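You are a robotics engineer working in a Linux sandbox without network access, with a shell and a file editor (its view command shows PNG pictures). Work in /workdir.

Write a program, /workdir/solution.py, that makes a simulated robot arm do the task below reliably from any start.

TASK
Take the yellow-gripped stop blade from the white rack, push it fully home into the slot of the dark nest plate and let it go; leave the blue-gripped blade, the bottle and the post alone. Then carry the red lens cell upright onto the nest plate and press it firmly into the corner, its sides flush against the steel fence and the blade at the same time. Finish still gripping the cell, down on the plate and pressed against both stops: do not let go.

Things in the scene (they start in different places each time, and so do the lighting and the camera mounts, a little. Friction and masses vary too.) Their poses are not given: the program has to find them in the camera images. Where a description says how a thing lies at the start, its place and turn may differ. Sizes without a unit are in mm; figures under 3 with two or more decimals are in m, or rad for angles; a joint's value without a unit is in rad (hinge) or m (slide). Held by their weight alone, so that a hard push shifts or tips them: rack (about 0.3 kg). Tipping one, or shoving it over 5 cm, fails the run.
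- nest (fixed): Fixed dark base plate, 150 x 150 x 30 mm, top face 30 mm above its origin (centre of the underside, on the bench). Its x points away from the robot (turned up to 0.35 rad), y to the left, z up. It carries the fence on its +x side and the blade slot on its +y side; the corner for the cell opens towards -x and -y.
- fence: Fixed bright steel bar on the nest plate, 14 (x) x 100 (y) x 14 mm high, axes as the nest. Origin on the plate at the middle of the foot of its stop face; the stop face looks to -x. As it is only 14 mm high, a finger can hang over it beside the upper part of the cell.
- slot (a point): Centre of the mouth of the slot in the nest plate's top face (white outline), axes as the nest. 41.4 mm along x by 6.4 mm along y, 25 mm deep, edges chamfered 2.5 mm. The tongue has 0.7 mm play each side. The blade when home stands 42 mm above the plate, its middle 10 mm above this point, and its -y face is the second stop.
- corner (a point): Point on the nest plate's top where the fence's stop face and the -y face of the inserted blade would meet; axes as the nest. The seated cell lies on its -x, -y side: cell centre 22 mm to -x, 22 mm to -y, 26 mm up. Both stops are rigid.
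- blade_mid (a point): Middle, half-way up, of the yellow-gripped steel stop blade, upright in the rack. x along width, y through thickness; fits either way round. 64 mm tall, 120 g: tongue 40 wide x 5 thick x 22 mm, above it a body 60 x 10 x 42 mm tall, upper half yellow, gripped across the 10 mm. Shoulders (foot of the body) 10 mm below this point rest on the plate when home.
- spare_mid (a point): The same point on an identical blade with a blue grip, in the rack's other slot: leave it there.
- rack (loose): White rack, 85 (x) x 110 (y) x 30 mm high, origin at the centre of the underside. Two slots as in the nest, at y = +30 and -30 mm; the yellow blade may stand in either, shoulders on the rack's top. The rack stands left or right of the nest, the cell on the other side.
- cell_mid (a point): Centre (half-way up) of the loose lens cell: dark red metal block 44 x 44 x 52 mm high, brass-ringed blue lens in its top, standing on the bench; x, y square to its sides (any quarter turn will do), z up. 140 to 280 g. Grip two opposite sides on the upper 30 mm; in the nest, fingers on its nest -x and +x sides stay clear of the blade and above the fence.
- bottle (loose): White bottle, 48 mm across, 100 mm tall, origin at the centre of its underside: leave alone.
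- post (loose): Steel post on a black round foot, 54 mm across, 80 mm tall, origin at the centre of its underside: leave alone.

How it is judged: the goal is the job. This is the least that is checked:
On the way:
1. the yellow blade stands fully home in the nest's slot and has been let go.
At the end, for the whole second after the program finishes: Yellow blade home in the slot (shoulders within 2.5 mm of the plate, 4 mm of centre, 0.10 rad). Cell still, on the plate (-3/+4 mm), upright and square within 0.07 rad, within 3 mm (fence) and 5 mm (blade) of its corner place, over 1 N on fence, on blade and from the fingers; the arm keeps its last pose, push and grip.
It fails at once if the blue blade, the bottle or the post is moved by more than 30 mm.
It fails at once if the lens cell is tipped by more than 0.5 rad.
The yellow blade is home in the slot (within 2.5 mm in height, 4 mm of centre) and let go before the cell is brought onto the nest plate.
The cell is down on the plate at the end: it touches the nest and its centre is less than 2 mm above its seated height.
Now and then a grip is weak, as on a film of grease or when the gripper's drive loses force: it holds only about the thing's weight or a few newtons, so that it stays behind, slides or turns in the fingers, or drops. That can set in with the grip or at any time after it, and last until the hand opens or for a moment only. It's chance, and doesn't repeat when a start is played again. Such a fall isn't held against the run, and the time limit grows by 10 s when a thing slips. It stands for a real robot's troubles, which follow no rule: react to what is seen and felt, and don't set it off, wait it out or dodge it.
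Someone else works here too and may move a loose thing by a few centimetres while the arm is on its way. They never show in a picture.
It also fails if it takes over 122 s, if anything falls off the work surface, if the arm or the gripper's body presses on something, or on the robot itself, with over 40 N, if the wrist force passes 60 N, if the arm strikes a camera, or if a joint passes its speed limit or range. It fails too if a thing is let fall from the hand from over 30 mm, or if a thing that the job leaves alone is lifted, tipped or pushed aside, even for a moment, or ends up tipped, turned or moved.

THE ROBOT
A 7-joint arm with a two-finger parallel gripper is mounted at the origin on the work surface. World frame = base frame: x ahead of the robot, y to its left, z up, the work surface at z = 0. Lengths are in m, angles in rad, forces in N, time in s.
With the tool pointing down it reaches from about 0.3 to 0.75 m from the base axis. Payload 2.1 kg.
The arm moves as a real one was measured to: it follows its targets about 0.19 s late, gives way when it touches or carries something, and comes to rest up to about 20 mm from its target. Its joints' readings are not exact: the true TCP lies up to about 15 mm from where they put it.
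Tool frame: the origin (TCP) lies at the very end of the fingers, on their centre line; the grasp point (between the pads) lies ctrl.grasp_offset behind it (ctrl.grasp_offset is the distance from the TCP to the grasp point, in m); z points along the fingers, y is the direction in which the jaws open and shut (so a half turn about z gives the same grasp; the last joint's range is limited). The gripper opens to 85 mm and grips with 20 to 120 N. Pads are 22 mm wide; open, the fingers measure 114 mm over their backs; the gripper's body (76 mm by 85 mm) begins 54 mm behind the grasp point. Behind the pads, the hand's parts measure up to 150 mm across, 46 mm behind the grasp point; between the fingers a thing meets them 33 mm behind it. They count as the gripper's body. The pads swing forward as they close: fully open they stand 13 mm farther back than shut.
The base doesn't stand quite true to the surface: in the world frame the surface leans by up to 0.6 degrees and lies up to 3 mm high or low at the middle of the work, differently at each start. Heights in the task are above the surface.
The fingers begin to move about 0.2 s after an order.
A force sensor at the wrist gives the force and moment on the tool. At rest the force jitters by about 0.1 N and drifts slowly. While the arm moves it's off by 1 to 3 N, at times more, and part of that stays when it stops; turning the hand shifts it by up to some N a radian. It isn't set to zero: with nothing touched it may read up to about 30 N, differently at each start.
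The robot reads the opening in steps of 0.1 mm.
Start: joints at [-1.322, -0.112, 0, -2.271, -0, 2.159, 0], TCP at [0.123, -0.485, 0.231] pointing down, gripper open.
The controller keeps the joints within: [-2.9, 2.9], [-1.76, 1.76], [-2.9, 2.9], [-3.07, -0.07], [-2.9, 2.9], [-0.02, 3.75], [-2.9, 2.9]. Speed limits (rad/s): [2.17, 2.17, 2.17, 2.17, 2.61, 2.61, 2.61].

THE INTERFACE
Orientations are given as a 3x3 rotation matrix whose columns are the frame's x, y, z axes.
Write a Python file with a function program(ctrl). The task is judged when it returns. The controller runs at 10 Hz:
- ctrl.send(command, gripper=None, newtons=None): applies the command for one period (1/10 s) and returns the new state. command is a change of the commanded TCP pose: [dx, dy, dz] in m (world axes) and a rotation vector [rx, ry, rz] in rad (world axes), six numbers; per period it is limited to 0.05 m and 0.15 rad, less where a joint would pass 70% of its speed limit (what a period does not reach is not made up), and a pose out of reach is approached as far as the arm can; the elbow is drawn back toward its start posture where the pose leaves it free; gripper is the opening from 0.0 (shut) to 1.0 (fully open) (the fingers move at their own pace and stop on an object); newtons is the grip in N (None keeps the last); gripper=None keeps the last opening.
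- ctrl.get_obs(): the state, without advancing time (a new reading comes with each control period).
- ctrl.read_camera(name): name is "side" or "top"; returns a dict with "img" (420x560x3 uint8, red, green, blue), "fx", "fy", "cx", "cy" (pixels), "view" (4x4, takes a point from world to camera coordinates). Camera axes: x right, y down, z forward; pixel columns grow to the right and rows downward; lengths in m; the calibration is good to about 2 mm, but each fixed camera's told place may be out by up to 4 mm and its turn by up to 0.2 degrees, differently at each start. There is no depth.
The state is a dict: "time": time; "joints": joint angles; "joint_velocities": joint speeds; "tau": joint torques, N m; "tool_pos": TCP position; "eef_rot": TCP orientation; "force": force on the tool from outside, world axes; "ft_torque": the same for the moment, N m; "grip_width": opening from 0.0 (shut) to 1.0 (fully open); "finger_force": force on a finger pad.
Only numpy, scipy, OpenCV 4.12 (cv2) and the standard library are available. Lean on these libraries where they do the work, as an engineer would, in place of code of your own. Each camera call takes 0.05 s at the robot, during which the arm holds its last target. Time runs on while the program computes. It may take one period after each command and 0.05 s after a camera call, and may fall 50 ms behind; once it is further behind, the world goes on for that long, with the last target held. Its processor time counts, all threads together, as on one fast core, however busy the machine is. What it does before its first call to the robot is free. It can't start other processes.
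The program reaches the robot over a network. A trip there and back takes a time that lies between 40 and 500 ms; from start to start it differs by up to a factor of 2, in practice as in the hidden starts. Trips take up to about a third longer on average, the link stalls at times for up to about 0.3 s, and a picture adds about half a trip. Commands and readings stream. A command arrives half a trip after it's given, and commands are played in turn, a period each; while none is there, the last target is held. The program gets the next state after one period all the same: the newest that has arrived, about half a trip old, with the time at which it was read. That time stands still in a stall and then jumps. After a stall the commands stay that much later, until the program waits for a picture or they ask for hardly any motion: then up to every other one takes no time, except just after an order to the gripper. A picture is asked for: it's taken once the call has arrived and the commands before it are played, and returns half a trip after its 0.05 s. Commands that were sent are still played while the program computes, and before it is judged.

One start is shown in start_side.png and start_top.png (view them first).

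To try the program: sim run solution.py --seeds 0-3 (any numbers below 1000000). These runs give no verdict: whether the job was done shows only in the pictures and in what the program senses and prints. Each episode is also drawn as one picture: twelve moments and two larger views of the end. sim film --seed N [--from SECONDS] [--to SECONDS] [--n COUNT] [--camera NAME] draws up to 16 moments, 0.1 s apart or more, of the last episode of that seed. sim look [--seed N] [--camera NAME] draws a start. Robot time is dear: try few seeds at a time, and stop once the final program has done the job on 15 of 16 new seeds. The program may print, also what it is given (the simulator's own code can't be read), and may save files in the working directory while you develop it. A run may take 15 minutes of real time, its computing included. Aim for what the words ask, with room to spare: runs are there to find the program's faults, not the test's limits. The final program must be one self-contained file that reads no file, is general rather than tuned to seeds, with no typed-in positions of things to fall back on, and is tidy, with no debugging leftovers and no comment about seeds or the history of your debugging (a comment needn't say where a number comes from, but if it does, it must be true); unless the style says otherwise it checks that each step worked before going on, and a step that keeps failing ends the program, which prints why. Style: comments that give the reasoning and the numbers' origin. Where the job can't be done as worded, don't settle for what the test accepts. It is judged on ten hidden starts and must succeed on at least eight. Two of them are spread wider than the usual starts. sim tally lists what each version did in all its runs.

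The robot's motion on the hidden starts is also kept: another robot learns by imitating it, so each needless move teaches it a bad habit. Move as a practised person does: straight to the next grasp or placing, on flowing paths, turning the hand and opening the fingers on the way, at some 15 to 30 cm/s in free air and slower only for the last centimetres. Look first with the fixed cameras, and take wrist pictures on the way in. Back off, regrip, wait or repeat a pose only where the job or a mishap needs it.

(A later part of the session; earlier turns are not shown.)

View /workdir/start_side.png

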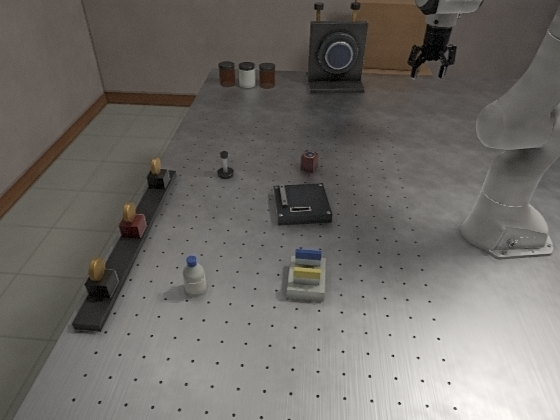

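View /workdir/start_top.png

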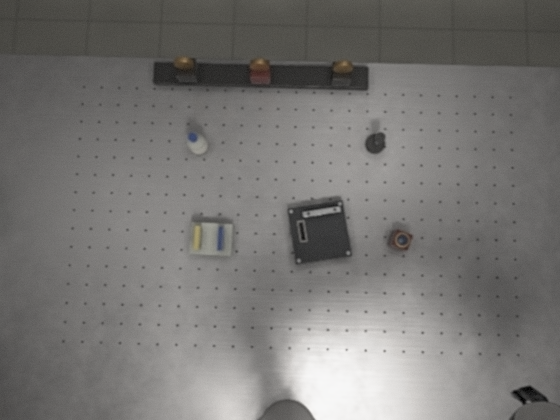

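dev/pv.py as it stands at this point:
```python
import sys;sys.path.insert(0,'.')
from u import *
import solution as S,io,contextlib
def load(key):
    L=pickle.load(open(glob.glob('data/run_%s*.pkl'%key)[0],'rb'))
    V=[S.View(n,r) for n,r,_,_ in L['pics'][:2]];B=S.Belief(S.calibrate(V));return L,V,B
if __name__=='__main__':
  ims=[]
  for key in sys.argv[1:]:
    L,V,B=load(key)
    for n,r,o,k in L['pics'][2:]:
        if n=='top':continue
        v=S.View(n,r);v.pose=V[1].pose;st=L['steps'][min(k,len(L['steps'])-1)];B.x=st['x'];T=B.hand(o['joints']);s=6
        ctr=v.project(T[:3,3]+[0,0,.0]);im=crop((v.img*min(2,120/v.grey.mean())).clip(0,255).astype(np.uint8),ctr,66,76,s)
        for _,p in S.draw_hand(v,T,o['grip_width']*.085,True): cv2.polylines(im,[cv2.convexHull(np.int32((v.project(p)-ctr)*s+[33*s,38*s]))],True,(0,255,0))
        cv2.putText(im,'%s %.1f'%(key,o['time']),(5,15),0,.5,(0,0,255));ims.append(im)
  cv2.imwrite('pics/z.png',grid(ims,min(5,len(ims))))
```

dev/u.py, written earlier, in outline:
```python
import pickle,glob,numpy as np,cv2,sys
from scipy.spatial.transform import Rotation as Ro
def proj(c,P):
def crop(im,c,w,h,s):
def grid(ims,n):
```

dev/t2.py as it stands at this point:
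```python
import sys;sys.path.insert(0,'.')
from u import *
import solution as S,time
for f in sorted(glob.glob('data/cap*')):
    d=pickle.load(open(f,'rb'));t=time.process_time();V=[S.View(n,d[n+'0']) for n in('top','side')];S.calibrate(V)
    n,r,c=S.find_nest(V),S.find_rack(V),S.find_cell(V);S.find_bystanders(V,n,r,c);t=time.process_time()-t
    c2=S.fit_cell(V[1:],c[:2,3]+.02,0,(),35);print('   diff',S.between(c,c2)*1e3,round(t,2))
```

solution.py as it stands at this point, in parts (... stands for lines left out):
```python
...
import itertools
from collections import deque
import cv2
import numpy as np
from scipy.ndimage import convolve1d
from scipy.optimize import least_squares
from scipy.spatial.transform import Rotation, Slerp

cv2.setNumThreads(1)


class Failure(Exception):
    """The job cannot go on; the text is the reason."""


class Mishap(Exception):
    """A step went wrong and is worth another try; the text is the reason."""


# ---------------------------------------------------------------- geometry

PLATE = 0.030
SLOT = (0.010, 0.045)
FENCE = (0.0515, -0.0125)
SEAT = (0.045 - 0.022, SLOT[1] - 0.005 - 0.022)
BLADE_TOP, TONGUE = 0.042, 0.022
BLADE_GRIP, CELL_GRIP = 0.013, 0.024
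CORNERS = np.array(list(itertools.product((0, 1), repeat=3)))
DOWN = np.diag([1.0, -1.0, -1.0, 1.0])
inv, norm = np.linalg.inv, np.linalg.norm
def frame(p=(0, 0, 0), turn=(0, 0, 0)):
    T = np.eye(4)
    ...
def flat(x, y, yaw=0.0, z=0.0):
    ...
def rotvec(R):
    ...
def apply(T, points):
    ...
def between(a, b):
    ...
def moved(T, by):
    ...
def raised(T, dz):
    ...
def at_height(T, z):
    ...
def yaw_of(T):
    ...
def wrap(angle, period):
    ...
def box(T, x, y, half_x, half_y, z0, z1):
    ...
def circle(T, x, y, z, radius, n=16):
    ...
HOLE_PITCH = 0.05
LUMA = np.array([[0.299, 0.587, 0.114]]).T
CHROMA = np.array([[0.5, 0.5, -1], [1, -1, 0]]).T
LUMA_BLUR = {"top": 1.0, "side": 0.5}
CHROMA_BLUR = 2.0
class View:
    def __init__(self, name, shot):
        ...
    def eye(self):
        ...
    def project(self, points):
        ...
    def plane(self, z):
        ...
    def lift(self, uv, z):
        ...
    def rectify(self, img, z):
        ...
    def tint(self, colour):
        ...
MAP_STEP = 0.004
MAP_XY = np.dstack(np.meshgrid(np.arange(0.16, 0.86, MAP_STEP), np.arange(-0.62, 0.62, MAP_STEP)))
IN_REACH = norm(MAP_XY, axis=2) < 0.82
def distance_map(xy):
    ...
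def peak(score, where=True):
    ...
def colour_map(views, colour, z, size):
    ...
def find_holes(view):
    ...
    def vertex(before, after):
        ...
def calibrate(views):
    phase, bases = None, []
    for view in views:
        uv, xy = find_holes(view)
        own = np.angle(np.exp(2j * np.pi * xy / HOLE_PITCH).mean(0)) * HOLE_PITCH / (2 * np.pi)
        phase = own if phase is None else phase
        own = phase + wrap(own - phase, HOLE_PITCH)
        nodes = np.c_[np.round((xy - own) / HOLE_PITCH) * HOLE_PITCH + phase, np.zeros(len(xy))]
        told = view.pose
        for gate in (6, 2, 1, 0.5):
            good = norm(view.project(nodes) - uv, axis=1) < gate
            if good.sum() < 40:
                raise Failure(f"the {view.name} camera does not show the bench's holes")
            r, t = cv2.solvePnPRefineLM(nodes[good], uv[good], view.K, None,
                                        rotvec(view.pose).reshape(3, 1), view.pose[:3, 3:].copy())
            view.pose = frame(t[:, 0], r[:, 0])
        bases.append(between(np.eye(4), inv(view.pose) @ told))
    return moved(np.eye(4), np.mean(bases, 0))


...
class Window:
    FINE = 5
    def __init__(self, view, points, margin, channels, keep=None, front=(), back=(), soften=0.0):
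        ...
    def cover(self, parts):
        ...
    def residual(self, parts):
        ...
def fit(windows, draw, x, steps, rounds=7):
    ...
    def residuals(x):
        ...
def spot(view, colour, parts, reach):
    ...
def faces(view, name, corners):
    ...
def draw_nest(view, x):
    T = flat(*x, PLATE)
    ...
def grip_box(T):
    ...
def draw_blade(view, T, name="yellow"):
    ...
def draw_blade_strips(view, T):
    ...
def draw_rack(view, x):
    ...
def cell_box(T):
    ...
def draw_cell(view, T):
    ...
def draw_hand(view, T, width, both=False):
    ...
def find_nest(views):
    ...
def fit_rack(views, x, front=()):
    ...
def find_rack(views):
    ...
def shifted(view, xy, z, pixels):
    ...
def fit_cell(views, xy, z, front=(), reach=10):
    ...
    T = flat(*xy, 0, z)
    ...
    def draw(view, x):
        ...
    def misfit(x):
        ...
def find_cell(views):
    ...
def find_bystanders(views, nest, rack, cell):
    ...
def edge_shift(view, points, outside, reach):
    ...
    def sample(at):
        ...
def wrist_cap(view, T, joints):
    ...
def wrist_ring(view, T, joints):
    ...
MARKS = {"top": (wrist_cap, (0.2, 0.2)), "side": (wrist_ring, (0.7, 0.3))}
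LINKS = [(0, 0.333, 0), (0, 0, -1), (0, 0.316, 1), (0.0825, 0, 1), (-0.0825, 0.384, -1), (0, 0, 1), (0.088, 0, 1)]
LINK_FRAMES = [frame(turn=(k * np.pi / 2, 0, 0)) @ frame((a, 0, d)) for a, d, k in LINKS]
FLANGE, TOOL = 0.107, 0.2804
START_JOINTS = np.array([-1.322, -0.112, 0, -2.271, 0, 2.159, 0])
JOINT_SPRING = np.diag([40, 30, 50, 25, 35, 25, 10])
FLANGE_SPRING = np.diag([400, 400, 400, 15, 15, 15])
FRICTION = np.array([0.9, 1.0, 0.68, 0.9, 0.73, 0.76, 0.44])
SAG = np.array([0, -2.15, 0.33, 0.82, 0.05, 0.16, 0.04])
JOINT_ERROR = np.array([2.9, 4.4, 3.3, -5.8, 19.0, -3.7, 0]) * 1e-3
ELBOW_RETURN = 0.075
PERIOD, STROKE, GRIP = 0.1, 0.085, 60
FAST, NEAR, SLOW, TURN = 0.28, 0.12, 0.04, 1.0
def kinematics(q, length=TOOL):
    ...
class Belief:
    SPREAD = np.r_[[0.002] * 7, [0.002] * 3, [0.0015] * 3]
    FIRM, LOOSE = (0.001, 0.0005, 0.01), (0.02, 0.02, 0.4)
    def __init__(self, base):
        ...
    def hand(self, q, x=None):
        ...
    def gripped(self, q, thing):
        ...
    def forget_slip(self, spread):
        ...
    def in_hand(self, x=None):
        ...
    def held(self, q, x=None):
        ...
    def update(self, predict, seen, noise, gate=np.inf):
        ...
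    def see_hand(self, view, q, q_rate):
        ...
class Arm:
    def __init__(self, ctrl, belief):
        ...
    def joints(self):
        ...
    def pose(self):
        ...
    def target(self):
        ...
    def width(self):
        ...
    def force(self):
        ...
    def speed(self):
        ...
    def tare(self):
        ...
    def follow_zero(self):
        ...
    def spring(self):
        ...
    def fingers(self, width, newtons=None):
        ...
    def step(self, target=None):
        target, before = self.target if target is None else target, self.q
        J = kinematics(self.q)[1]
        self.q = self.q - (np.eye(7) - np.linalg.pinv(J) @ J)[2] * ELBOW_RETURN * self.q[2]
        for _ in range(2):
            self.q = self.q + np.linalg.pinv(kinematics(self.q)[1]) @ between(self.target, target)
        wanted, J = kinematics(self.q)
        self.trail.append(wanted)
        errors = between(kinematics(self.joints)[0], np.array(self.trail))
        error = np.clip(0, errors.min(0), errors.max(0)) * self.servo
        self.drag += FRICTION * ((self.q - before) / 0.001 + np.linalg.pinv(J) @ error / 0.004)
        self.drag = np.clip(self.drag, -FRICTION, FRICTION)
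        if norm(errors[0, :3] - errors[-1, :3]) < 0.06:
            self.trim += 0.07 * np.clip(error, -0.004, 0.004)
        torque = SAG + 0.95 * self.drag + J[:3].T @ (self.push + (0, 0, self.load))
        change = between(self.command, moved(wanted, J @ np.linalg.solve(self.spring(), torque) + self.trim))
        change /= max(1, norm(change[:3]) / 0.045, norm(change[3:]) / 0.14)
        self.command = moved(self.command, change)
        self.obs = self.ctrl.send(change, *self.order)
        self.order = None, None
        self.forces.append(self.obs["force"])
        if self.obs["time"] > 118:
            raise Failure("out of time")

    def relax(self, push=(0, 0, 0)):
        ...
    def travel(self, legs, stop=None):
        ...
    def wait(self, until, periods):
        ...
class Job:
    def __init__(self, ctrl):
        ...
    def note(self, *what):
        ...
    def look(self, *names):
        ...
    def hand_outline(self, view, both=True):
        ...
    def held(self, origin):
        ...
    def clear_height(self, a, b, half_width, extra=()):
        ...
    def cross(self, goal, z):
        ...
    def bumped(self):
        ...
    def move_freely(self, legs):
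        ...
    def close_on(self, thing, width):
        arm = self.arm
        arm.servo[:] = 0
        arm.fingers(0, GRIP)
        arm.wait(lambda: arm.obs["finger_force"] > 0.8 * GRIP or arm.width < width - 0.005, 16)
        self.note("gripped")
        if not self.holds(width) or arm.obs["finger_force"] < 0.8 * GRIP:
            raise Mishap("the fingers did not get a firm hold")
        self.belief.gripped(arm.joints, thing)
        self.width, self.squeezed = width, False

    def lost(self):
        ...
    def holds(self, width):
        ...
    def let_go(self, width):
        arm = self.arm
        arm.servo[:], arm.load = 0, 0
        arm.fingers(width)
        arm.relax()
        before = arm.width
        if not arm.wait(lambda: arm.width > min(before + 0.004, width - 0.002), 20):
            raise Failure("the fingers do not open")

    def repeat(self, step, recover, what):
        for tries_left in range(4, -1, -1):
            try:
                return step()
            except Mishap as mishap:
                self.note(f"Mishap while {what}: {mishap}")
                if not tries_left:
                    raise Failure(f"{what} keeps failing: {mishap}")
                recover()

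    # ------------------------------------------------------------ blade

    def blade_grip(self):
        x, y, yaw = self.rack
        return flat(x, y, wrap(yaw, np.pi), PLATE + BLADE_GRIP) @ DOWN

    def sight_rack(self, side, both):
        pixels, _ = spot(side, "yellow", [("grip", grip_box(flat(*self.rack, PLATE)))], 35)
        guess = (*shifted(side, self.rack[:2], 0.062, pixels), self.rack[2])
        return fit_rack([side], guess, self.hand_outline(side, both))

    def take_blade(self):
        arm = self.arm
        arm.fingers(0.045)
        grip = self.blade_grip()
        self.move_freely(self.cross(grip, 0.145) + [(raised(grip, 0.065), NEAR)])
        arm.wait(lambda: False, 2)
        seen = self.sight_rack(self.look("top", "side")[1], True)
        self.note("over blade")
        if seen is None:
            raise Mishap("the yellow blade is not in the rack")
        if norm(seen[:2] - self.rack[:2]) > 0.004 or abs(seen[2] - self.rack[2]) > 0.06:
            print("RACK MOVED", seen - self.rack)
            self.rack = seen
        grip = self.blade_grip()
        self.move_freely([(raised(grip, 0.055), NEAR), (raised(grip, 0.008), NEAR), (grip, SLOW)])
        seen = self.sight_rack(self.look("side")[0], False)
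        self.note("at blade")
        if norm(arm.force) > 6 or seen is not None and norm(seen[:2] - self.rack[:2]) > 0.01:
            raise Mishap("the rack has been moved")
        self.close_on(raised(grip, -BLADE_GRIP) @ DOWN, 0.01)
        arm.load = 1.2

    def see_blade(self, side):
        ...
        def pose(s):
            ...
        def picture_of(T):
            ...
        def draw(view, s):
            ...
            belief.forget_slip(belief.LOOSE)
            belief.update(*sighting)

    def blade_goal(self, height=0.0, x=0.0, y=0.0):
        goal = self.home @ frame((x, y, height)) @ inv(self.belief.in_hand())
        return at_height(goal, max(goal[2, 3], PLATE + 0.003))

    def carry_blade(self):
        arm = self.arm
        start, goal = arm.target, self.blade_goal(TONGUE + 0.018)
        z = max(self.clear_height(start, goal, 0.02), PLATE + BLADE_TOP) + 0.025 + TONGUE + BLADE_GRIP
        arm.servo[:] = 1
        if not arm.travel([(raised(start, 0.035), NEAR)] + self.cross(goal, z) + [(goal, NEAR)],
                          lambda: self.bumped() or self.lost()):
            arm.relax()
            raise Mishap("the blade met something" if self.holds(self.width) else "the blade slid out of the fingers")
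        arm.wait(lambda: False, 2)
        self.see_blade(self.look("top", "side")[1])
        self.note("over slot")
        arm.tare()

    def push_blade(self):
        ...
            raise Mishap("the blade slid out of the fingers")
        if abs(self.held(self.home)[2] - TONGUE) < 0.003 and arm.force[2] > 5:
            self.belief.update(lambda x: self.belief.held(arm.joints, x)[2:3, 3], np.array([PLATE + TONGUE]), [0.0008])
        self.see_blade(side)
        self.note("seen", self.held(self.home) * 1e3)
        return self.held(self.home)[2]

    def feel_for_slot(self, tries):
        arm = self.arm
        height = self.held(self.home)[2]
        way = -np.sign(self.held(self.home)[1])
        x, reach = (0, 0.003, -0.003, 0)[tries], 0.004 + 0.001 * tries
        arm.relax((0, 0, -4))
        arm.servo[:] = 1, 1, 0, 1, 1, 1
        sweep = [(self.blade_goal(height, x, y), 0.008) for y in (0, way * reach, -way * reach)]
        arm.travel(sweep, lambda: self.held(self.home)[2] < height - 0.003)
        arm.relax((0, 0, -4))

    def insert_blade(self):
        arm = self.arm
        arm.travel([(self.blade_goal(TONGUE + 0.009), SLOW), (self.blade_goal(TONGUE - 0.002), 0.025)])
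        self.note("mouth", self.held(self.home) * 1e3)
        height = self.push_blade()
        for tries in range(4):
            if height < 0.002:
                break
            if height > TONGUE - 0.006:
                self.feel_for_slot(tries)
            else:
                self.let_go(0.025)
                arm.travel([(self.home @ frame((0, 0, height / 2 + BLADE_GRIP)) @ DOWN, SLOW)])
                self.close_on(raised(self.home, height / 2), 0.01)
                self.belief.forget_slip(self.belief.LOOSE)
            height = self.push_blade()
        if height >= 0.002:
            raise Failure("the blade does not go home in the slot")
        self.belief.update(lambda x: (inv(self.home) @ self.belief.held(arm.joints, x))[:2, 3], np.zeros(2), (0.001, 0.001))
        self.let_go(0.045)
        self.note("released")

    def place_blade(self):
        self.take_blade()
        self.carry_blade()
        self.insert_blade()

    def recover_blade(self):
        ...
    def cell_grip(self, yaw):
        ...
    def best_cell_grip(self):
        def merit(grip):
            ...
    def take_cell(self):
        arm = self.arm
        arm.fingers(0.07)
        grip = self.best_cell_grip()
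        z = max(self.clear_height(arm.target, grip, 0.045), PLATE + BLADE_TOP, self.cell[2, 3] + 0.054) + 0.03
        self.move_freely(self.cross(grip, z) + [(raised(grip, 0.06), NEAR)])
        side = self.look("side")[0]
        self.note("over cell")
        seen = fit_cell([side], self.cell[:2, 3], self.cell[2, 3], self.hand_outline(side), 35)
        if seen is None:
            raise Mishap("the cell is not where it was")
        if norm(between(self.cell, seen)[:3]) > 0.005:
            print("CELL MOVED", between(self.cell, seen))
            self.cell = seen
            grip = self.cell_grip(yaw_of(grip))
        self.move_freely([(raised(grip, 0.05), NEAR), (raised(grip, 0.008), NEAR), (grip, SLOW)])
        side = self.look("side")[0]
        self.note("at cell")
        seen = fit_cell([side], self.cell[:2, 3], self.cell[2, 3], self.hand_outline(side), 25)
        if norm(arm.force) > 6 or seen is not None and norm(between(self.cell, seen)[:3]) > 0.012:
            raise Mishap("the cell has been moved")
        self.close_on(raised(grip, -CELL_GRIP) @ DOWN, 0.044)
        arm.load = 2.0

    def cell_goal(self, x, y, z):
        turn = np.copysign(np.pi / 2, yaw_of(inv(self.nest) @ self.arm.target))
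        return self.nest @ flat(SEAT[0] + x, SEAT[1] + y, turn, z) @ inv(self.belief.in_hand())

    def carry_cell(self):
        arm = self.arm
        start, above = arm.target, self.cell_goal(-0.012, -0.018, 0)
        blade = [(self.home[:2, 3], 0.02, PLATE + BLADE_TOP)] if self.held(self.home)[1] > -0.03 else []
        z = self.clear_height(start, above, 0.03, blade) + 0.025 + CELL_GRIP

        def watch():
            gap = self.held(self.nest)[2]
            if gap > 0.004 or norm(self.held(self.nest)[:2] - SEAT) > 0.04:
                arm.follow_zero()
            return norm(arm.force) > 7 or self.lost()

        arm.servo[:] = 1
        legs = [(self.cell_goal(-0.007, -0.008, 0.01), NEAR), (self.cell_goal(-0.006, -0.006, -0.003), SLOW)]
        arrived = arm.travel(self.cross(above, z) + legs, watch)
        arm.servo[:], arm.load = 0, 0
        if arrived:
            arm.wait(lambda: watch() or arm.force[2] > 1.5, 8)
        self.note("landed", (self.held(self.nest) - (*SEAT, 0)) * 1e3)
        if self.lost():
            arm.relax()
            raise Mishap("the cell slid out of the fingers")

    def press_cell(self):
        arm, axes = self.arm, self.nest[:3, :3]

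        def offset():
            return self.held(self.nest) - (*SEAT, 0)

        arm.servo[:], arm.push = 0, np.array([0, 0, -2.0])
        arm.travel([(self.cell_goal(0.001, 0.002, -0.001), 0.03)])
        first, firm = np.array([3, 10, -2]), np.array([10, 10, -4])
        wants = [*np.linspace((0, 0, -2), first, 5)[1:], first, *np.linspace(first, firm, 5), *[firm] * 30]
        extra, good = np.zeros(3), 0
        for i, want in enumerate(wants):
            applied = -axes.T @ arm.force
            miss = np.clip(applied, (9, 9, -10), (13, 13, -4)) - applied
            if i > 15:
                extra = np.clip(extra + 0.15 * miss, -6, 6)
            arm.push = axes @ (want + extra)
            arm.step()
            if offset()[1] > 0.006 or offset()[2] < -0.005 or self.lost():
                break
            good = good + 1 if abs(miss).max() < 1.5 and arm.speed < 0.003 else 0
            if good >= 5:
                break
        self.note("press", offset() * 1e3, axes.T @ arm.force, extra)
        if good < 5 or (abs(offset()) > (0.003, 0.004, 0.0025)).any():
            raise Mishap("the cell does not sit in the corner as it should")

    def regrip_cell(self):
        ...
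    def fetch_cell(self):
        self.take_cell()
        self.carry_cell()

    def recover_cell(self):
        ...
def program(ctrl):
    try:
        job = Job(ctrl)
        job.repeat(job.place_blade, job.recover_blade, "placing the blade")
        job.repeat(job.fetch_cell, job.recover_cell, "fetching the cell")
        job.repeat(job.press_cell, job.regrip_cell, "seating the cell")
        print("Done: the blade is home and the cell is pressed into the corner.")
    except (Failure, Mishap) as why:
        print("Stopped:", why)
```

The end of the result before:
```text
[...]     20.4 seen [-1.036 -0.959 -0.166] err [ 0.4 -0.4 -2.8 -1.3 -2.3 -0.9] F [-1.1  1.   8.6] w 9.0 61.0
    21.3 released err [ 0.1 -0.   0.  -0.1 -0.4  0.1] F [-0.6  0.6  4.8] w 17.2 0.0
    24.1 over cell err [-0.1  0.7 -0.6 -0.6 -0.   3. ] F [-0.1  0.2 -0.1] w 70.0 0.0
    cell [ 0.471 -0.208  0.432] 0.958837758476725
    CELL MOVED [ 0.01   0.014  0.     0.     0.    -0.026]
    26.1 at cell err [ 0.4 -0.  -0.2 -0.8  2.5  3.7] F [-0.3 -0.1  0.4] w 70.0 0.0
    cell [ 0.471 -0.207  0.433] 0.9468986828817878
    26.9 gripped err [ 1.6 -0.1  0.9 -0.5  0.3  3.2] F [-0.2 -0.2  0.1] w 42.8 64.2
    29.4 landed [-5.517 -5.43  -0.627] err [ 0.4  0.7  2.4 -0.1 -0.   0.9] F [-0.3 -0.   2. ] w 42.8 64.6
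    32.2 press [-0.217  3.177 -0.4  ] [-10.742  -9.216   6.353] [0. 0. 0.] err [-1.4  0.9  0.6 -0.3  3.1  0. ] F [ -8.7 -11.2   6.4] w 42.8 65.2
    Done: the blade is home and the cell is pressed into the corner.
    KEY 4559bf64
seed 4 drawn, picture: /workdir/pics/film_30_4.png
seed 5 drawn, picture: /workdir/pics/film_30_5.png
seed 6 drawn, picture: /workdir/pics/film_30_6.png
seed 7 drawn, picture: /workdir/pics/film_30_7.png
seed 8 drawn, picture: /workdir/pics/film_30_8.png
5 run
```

```bash
cd /workdir; export OMP_NUM_THREADS=1; cat > dev/mv.py <<'E'
from pv import *
for a in sys.argv[1:]:
    key,t=a.split(':');L,V,B=load(key)
    with contextlib.redirect_stdout(io.StringIO()): c=S.find_cell(V)
    T=[s['obs']['time'] for s in L['steps']];P=np.array([s['obs']['tool_pos'] for s in L['steps']])
    p=np.array([np.interp(float(t),T,P[:,i]) for i in range(3)]);d=p-c[:3,3]-[0,0,.026];print(a,d,np.linalg.norm(d))
E
python3 dev/mv.py 82c8:21.8 0c1d:10.7 4559:22.6
cat > dev/rp.py <<'E'
from pv import *
import types,copy
R=[]
for f in sorted(glob.glob('data/run_*')):
  out=[]
  for skip in(0,1):
   with contextlib.redirect_stdout(io.StringIO()):
    L,V,B=load(f[9:17]);nest=S.find_nest(V);home=nest@S.flat(*S.SLOT);tops=0;res=None;seen=False
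    for n,r,o,k in L['pics'][2:]:
        v=S.View(n,r);v.pose=V[n=='side'].pose;st=L['steps'][k-1];q=o['joints'];w=o['grip_width']*.085;tops+=n=='top'
        if seen:
            if w<.013 and B.held(q)[2,3]<.034: res=(S.inv(home)@B.held(q))[:3,3]*1e3
            continue
        if (n=='top' and tops>1 and skip) or (w>.013 and B.hand(q)[2,3]<.06):continue
        B.see_hand(v,q,o['joint_velocities'])
        if n=='side' and w<.013:
            g,T=st['grasp'];B.gripped(g,T if T[0,0]>0 else T@S.flat(0,0,np.pi))
            J=S.Job.__new__(S.Job);J.nest=nest;J.belief=B;J.arm=types.SimpleNamespace(joints=q,pose=B.hand(q),width=w,obs=o);J.see_blade(v);seen=True
    if res is not None: out.append(res)
  if out:print(f[9:13],*out);R.append(np.ravel(out))
print(np.mean(R,0),np.std(R,0))
E
python3 dev/rp.py; python3 dev/cal.py;  python3 dev/cal2.py .0005 4 | head -1;  python3 dev/cal2.py .004 6 v e | tail -6
```

```text
82c8:21.8 [ 0.07 -0.16  0.08] 0.19084873302644684
0c1d:10.7 [ 0.08 -0.27  0.09] 0.29815030372535395
4559:22.6 [0.03 0.15 0.08] 0.1789716668109319
0c1d [1.05 0.22 0.69] [0.95 0.22 0.69]
3e14 [-0.92 -0.85  0.16] [-0.94 -0.68  0.21]
4559 [-0.89 -0.6  -0.49] [-0.99 -0.54 -0.44]
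57fd [-0.27 -0.75  0.07] [-0.15 -1.23 -0.01]
82c8 [ 0.06 -1.59 -0.51] [ 0.01 -2.01 -0.59]
9baa [-0.77 -1.16 -0.37] [-0.67 -1.46 -0.43]
cba1 [ 0.39 -1.13 -2.6 ] [ 0.4  -1.16 -2.62]
ef5b [ 0.8  -0.37 -0.54] [ 0.83 -0.28 -0.51]
[-0.07 -0.78 -0.45 -0.07 -0.89 -0.46] [0.72 0.52 0.91 0.71 0.67 0.91]
g [-0.47 -0.14 -1.28  0.42 -0.03 -0.95  0.27 -0.42  1.65  0.34  0.46  1.17 -0.83  1.18] [0.51 0.54 1.08 0.19 0.21 0.88 0.35 1.49 1.23 1.38 1.14 2.93 2.93 3.92]
0.0002 [522.54 523.15 542.2 ] [-0.75  0.16 -1.55  0.42 -0.01 -1.07  0.26 -0.81  1.58  0.99  0.51 -0.53 -2.3   3.68]
0.001 [524.47 525.78 544.28] [-0.78  0.21 -1.55  0.4   0.02 -1.04  0.26 -0.51  1.54  0.7   0.67 -0.65 -2.6   4.26]
0.002 [535.33 536.52 553.24] [-0.8   0.28 -1.51  0.38  0.07 -0.95  0.24 -0.18  1.46  0.37  0.87 -0.87 -2.77  4.76]
0.003 [549.46 550.06 565.07] [-0.77  0.32 -1.38  0.36  0.1  -0.82  0.22 -0.15  1.34  0.31  1.   -1.12 -2.68  4.82]
0.004 [563.51 563.4  576.96] [-0.72  0.35 -1.23  0.35  0.12 -0.67  0.2  -0.28  1.21  0.4   1.11 -1.36 -2.52  4.71]
0.006 [589.43 587.84 598.92] [-0.64  0.38 -0.95  0.32  0.14 -0.44  0.17 -0.62  1.03  0.68  1.3  -1.74 -2.29  4.4 ]
```

```bash
cd /workdir; cp solution.py dev/v1.py; cat > solution.py <<'E'
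"""Push the yellow stop blade home in the nest, then press the lens cell into the corner.

The slot forgives about 3 mm; the cameras' told poses and the arm's own readings are each worse
than that. So the work is done in the frame of the bench:
- both cameras are tied to it by its grid of holes (calibrate),
- things are located by fitting drawings of them to the pictures (Window, fit),
- a Kalman filter learns where the hand and what it holds really are (Belief),
- the arm's friction and sag are cancelled, so that it goes where it is sent (Arm),
- and the last millimetres are made by force (Job).
Units are m, rad, N and s; poses are 4x4 matrices. Sizes are the task's unless marked otherwise.
"""
import itertools
from collections import deque

import cv2
import numpy as np
from numpy.linalg import inv, norm, pinv
from scipy.ndimage import convolve1d
from scipy.optimize import least_squares
from scipy.spatial.transform import Rotation, Slerp

cv2.setNumThreads(1)  # All threads' time is charged to the run, so more of them gain nothing.

PLATE = 0.030                     # height of the nest's top, and of the rack's
BLADE_TOP, TONGUE = 0.042, 0.022  # a blade's origin lies between its shoulders
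BLADE, CELL = 0.010, 0.044        # sizes between the fingers; the cell's origin is on its underside
YELLOW_MID = 0.032                # middle of the coloured half, above the shoulders

# Layout of the nest's top in its own axes, measured in rectified pictures.
SLOT = (0.010, 0.045)
FENCE = (0.0515, -0.0125)
SEAT = (FENCE[0] - 0.007 - CELL / 2, SLOT[1] - BLADE / 2 - CELL / 2)

# Fingertip heights above a thing's origin. They put the grasp point on the middle of the yellow,
# and the pads on the cell's upper 28 mm, which is 10 mm clear of the fence.
BLADE_GRIP, CELL_GRIP = 0.013, 0.024
GRIP = 60                         # N: pushes of 10 N do not shift a thing in a sound grip of this
PERIOD, STROKE = 0.1, 0.085
FAST, NEAR, SLOW = 0.28, 0.12, 0.04  # m/s in free air, among things, and for the last centimetre
TURN = 1.0                        # rad/s: with the base's swing added, under 70% of joint 7's limit


class Failure(Exception):
    """The job cannot go on; the text is the reason."""


class Mishap(Exception):
    """A step went wrong and is worth another try; the text is the reason."""


# ---------------------------------------------------------------------------- geometry

CORNERS = np.array(list(itertools.product((0, 1), repeat=3)))
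DOWN = np.diag([1.0, -1.0, -1.0, 1.0])  # from an upright frame to a hand pointing down


def frame(p=(0, 0, 0), turn=(0, 0, 0)):
    T = np.eye(4)
    T[:3, :3], T[:3, 3] = cv2.Rodrigues(np.array(turn, float))[0], p
    return T


def flat(x, y, yaw=0.0, z=0.0):
    return frame((x, y, z), (0, 0, yaw))


def rotvec(T):
    return Rotation.from_matrix(T[..., :3, :3]).as_rotvec()


def apply(T, points):
    return np.asarray(points) @ T[:3, :3].T + T[:3, 3]


def between(a, b):
    """Shift and rotation vector, in outer axes, that lead from pose a to the pose(s) b."""
    return np.concatenate([b[..., :3, 3] - a[:3, 3], rotvec(b[..., :3, :3] @ a[:3, :3].T)], axis=-1)


def moved(T, by):
    """The inverse of between: moved(a, between(a, b)) is b."""
    out = frame(turn=by[3:]) @ T
    out[:3, 3] = T[:3, 3] + by[:3]
    return out


def raised(T, dz):
    return frame((0, 0, dz)) @ T


def at_height(T, z):
    return raised(T, z - T[2, 3])


def yaw_of(T):
    return np.arctan2(T[1, 0], T[0, 0])


def pointing_down(hand):
    """The same hand pose with its lean taken out and the jaws' heading kept."""
    return flat(*hand[:2, 3], np.arctan2(hand[0, 1], -hand[1, 1]), hand[2, 3]) @ DOWN


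def wrap(value, period):
    return (value + period / 2) % period - period / 2


def box(T, x, y, half_x, half_y, z0, z1):
    return apply(T, np.where(CORNERS, (x + half_x, y + half_y, z1), (x - half_x, y - half_y, z0)))


def circle(T, x, y, z, radius, n=16):
    a = np.arange(n) * 2 * np.pi / n
    return apply(T, np.c_[x + radius * np.cos(a), y + radius * np.sin(a), np.full(n, z)])


# ---------------------------------------------------------------------------- cameras

HOLE_PITCH = 0.05  # of the bench's grid, measured in the pictures

# Things are searched for on a map of the bench. It ends a little beyond the arm's reach, which
# leaves out the coloured clutter along the bench's edges.
MAP_STEP = 0.004
MAP_XY = np.dstack(np.meshgrid(np.arange(0.16, 0.86, MAP_STEP), np.arange(-0.62, 0.62, MAP_STEP)))
IN_REACH = norm(MAP_XY, axis=2) < 0.82


class View:
    """One picture, with the pose of the camera that took it."""

    def __init__(self, name, shot):
        self.name, self.pose = name, shot["view"]
        self.K = np.array([[shot["fx"], 0, shot["cx"]], [0, shot["fy"], shot["cy"]], [0, 0, 1]])
        self.img = shot["img"].astype(np.float32)
        # The grey bench fills the middle of both pictures: it gives the white balance.
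        bench = self.img[140:380:4, 150:420:4].reshape(-1, 3) + 1
        self.img /= np.median(bench / bench.mean(1, keepdims=True), axis=0)
        self.grey = cv2.cvtColor(self.img, cv2.COLOR_RGB2GRAY)

    @property
    def eye(self):
        return inv(self.pose)[:3, 3]

    def project(self, points):
        q = apply(self.pose, points) @ self.K.T
        return q[..., :2] / q[..., 2:]

    def plane(self, z):
        """Homography from the level plane at height z to the picture."""
        return self.K @ (self.pose @ frame((0, 0, z)))[:3, [0, 1, 3]]

    def lift(self, uv, z):
        return cv2.perspectiveTransform(np.reshape(uv, (-1, 1, 2)), inv(self.plane(z)))[:, 0]

    def rectify(self, img, z):
        grid = np.array([[MAP_STEP, 0, MAP_XY[0, 0, 0]], [0, MAP_STEP, MAP_XY[0, 0, 1]], [0, 0, 1]])
        return cv2.warpPerspective(img, self.plane(z) @ grid, MAP_XY.shape[1::-1],
                                   flags=cv2.INTER_LINEAR | cv2.WARP_INVERSE_MAP,
                                   borderMode=cv2.BORDER_REPLICATE)

    def tint(self, colour):
        """How strongly each pixel has the colour, whatever its brightness."""
        r, g, b = cv2.split(self.img)
        if colour == "yellow":
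            excess = np.minimum(r, g) - b - 0.5 * abs(r - g)
        elif colour == "blue":
            excess = b - np.maximum(r, g)
        else:
            excess = r - g - abs(g - b)
        return excess / (np.maximum(r, b) + 20)


def distance_map(xy):
    return norm(MAP_XY - xy, axis=2)


def colour_map(views, colour, z, size):
    """Tint on the map at height z, averaged over the views and over a thing's size."""
    tint = np.mean([view.rectify(view.tint(colour), z) for view in views], 0)
    return cv2.GaussianBlur(tint, (0, 0), size / MAP_STEP)


def peak(score, where=True):
    score = np.where(IN_REACH & where, score, -np.inf)
    i = np.unravel_index(score.argmax(), score.shape)
    return MAP_XY[i], score[i]


def find_holes(view):
    """Small dark spots on the work area: their sub-pixel places, and their places on the bench."""
    around = cv2.medianBlur(np.clip(view.grey, 1, 255).astype(np.uint8), 9)
    dark = cv2.GaussianBlur(1 - view.grey / around, (0, 0), 0.8)
    peaks = (dark == cv2.dilate(dark, np.ones((5, 5)))) & (dark > 0.06)
    v, u = np.array(np.nonzero(peaks[4:-4, 4:-4])) + 4
    log = np.log(np.maximum(dark, 1e-3))

    def vertex(before, after):
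        return 0.5 * (before - after) / (before + after - 2 * log[v, u] - 1e-9)

    uv = np.c_[u + vertex(log[v, u - 1], log[v, u + 1]), v + vertex(log[v - 1, u], log[v + 1, u])]
    xy = view.lift(uv, 0)
    near = (xy[:, 0] > 0.17) & (xy[:, 0] < 0.88) & (abs(xy[:, 1]) < 0.62)
    return uv[near], xy[near]


def calibrate(views):
    """Replace the views' told poses by poses relative to the bench; return the robot base's.

    The told poses are good to well under half a pitch, so each hole belongs to the nearest node
    of the grid. Each camera's correction implies a pose of the base; their mean is returned.
    """
    phase, bases = None, []
    for view in views:
        uv, xy = find_holes(view)
        own = np.angle(np.exp(2j * np.pi * xy / HOLE_PITCH).sum(0)) * HOLE_PITCH / (2 * np.pi)
        phase = own if phase is None else phase
        own = phase + wrap(own - phase, HOLE_PITCH)
        nodes = np.c_[np.round((xy - own) / HOLE_PITCH) * HOLE_PITCH + phase, np.zeros(len(xy))]
        told = view.pose
        for pixels in (6, 2, 1, 0.5):
            good = norm(view.project(nodes) - uv, axis=1) < pixels
            if good.sum() < 40:
                raise Failure(f"the {view.name} camera does not show the bench's holes")
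            r, t = cv2.solvePnPRefineLM(nodes[good], uv[good], view.K, None,
                                        rotvec(view.pose).reshape(3, 1), view.pose[:3, 3:].copy())
            view.pose = frame(t[:, 0], r[:, 0])
        bases.append(between(np.eye(4), inv(view.pose) @ told))
    return moved(np.eye(4), np.mean(bases, 0))


# ---------------------------------------------------------------------------- fitting drawings
# A drawing is a list of (paint, points), back to front. Each part covers the convex hull of its
# points; parts of one paint share a colour, and paint None is the background.

LUMA = np.array([[0.299, 0.587, 0.114]]).T
CHROMA = np.array([[0.5, 0.5, -1], [1, -1, 0]]).T
# Blur in pixels, fitted to pictures. Brightness is sharp but may lack contrast; colour is soft.
LUMA_BLUR, CHROMA_BLUR = {"top": 1.0, "side": 0.5}, 2.0


class Window:
    """A patch of a picture to compare drawings with.

    The paints' colours are solved for at each comparison, so that the lighting does not matter.
    `front` and `back` are drawings of fixed surroundings, `keep` limits the patch to an outline,
    and `soften` adds blur, which lets a fit start from farther off.
    """
    FINE = 5  # drawing resolution, per pixel

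    def __init__(self, view, points, margin, channels, keep=None, front=(), back=(), soften=0.0):
        uv, size = view.project(points), np.array(view.grey.shape[::-1])
        self.lo = np.clip(np.floor(uv.min(0) - margin), 0, size - 2).astype(int)
        hi = np.clip(np.ceil(uv.max(0) + margin), self.lo + 2, size).astype(int)
        self.view, self.front, self.back, (self.w, self.h) = view, list(front), list(back), hi - self.lo
        self.blur = LUMA_BLUR[view.name] if channels is LUMA else CHROMA_BLUR
        v, u = np.mgrid[:self.h, :self.w]
        self.ramps = np.c_[u.ravel() / self.w - 0.5, v.ravel() / self.h - 0.5]  # uneven light
        self.pixel = np.kron(v * self.w + u, np.ones((self.FINE, self.FINE), int))
        self.use = np.ones(u.size, bool) if keep is None else self.cover([("keep", keep)])[:, 1] > 0.5
        if front and channels is LUMA:  # The hand has no colour, but it glints: leave it out.
            hidden = 1 - self.cover(self.front)[:, 0].reshape(self.h, self.w)
            self.use &= cv2.dilate(hidden, np.ones((3, 3))).ravel() < 0.5
        patch = view.img[self.lo[1]:hi[1], self.lo[0]:hi[0]]
        if soften:
            patch, self.blur = cv2.GaussianBlur(patch, (0, 0), soften), np.hypot(self.blur, soften)
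        self.data = (patch.reshape(-1, 3) @ channels)[self.use]

    def cover(self, drawing):
        """Each paint's share of each pixel, background first."""
        paints = {None: 0}
        canvas = np.zeros(self.pixel.shape, np.uint8)
        for paint, points in drawing:
            uv = (self.view.project(points) - self.lo + 0.5) * self.FINE - 0.5
            cv2.fillConvexPoly(canvas, cv2.convexHull(np.int32(np.round(uv * 16))),
                               paints.setdefault(paint, len(paints)), shift=4)
        n = len(paints)
        counts = np.bincount((self.pixel * n + canvas).ravel(), minlength=self.w * self.h * n)
        share = counts.astype(np.float32).reshape(self.h, self.w, n) / self.FINE ** 2
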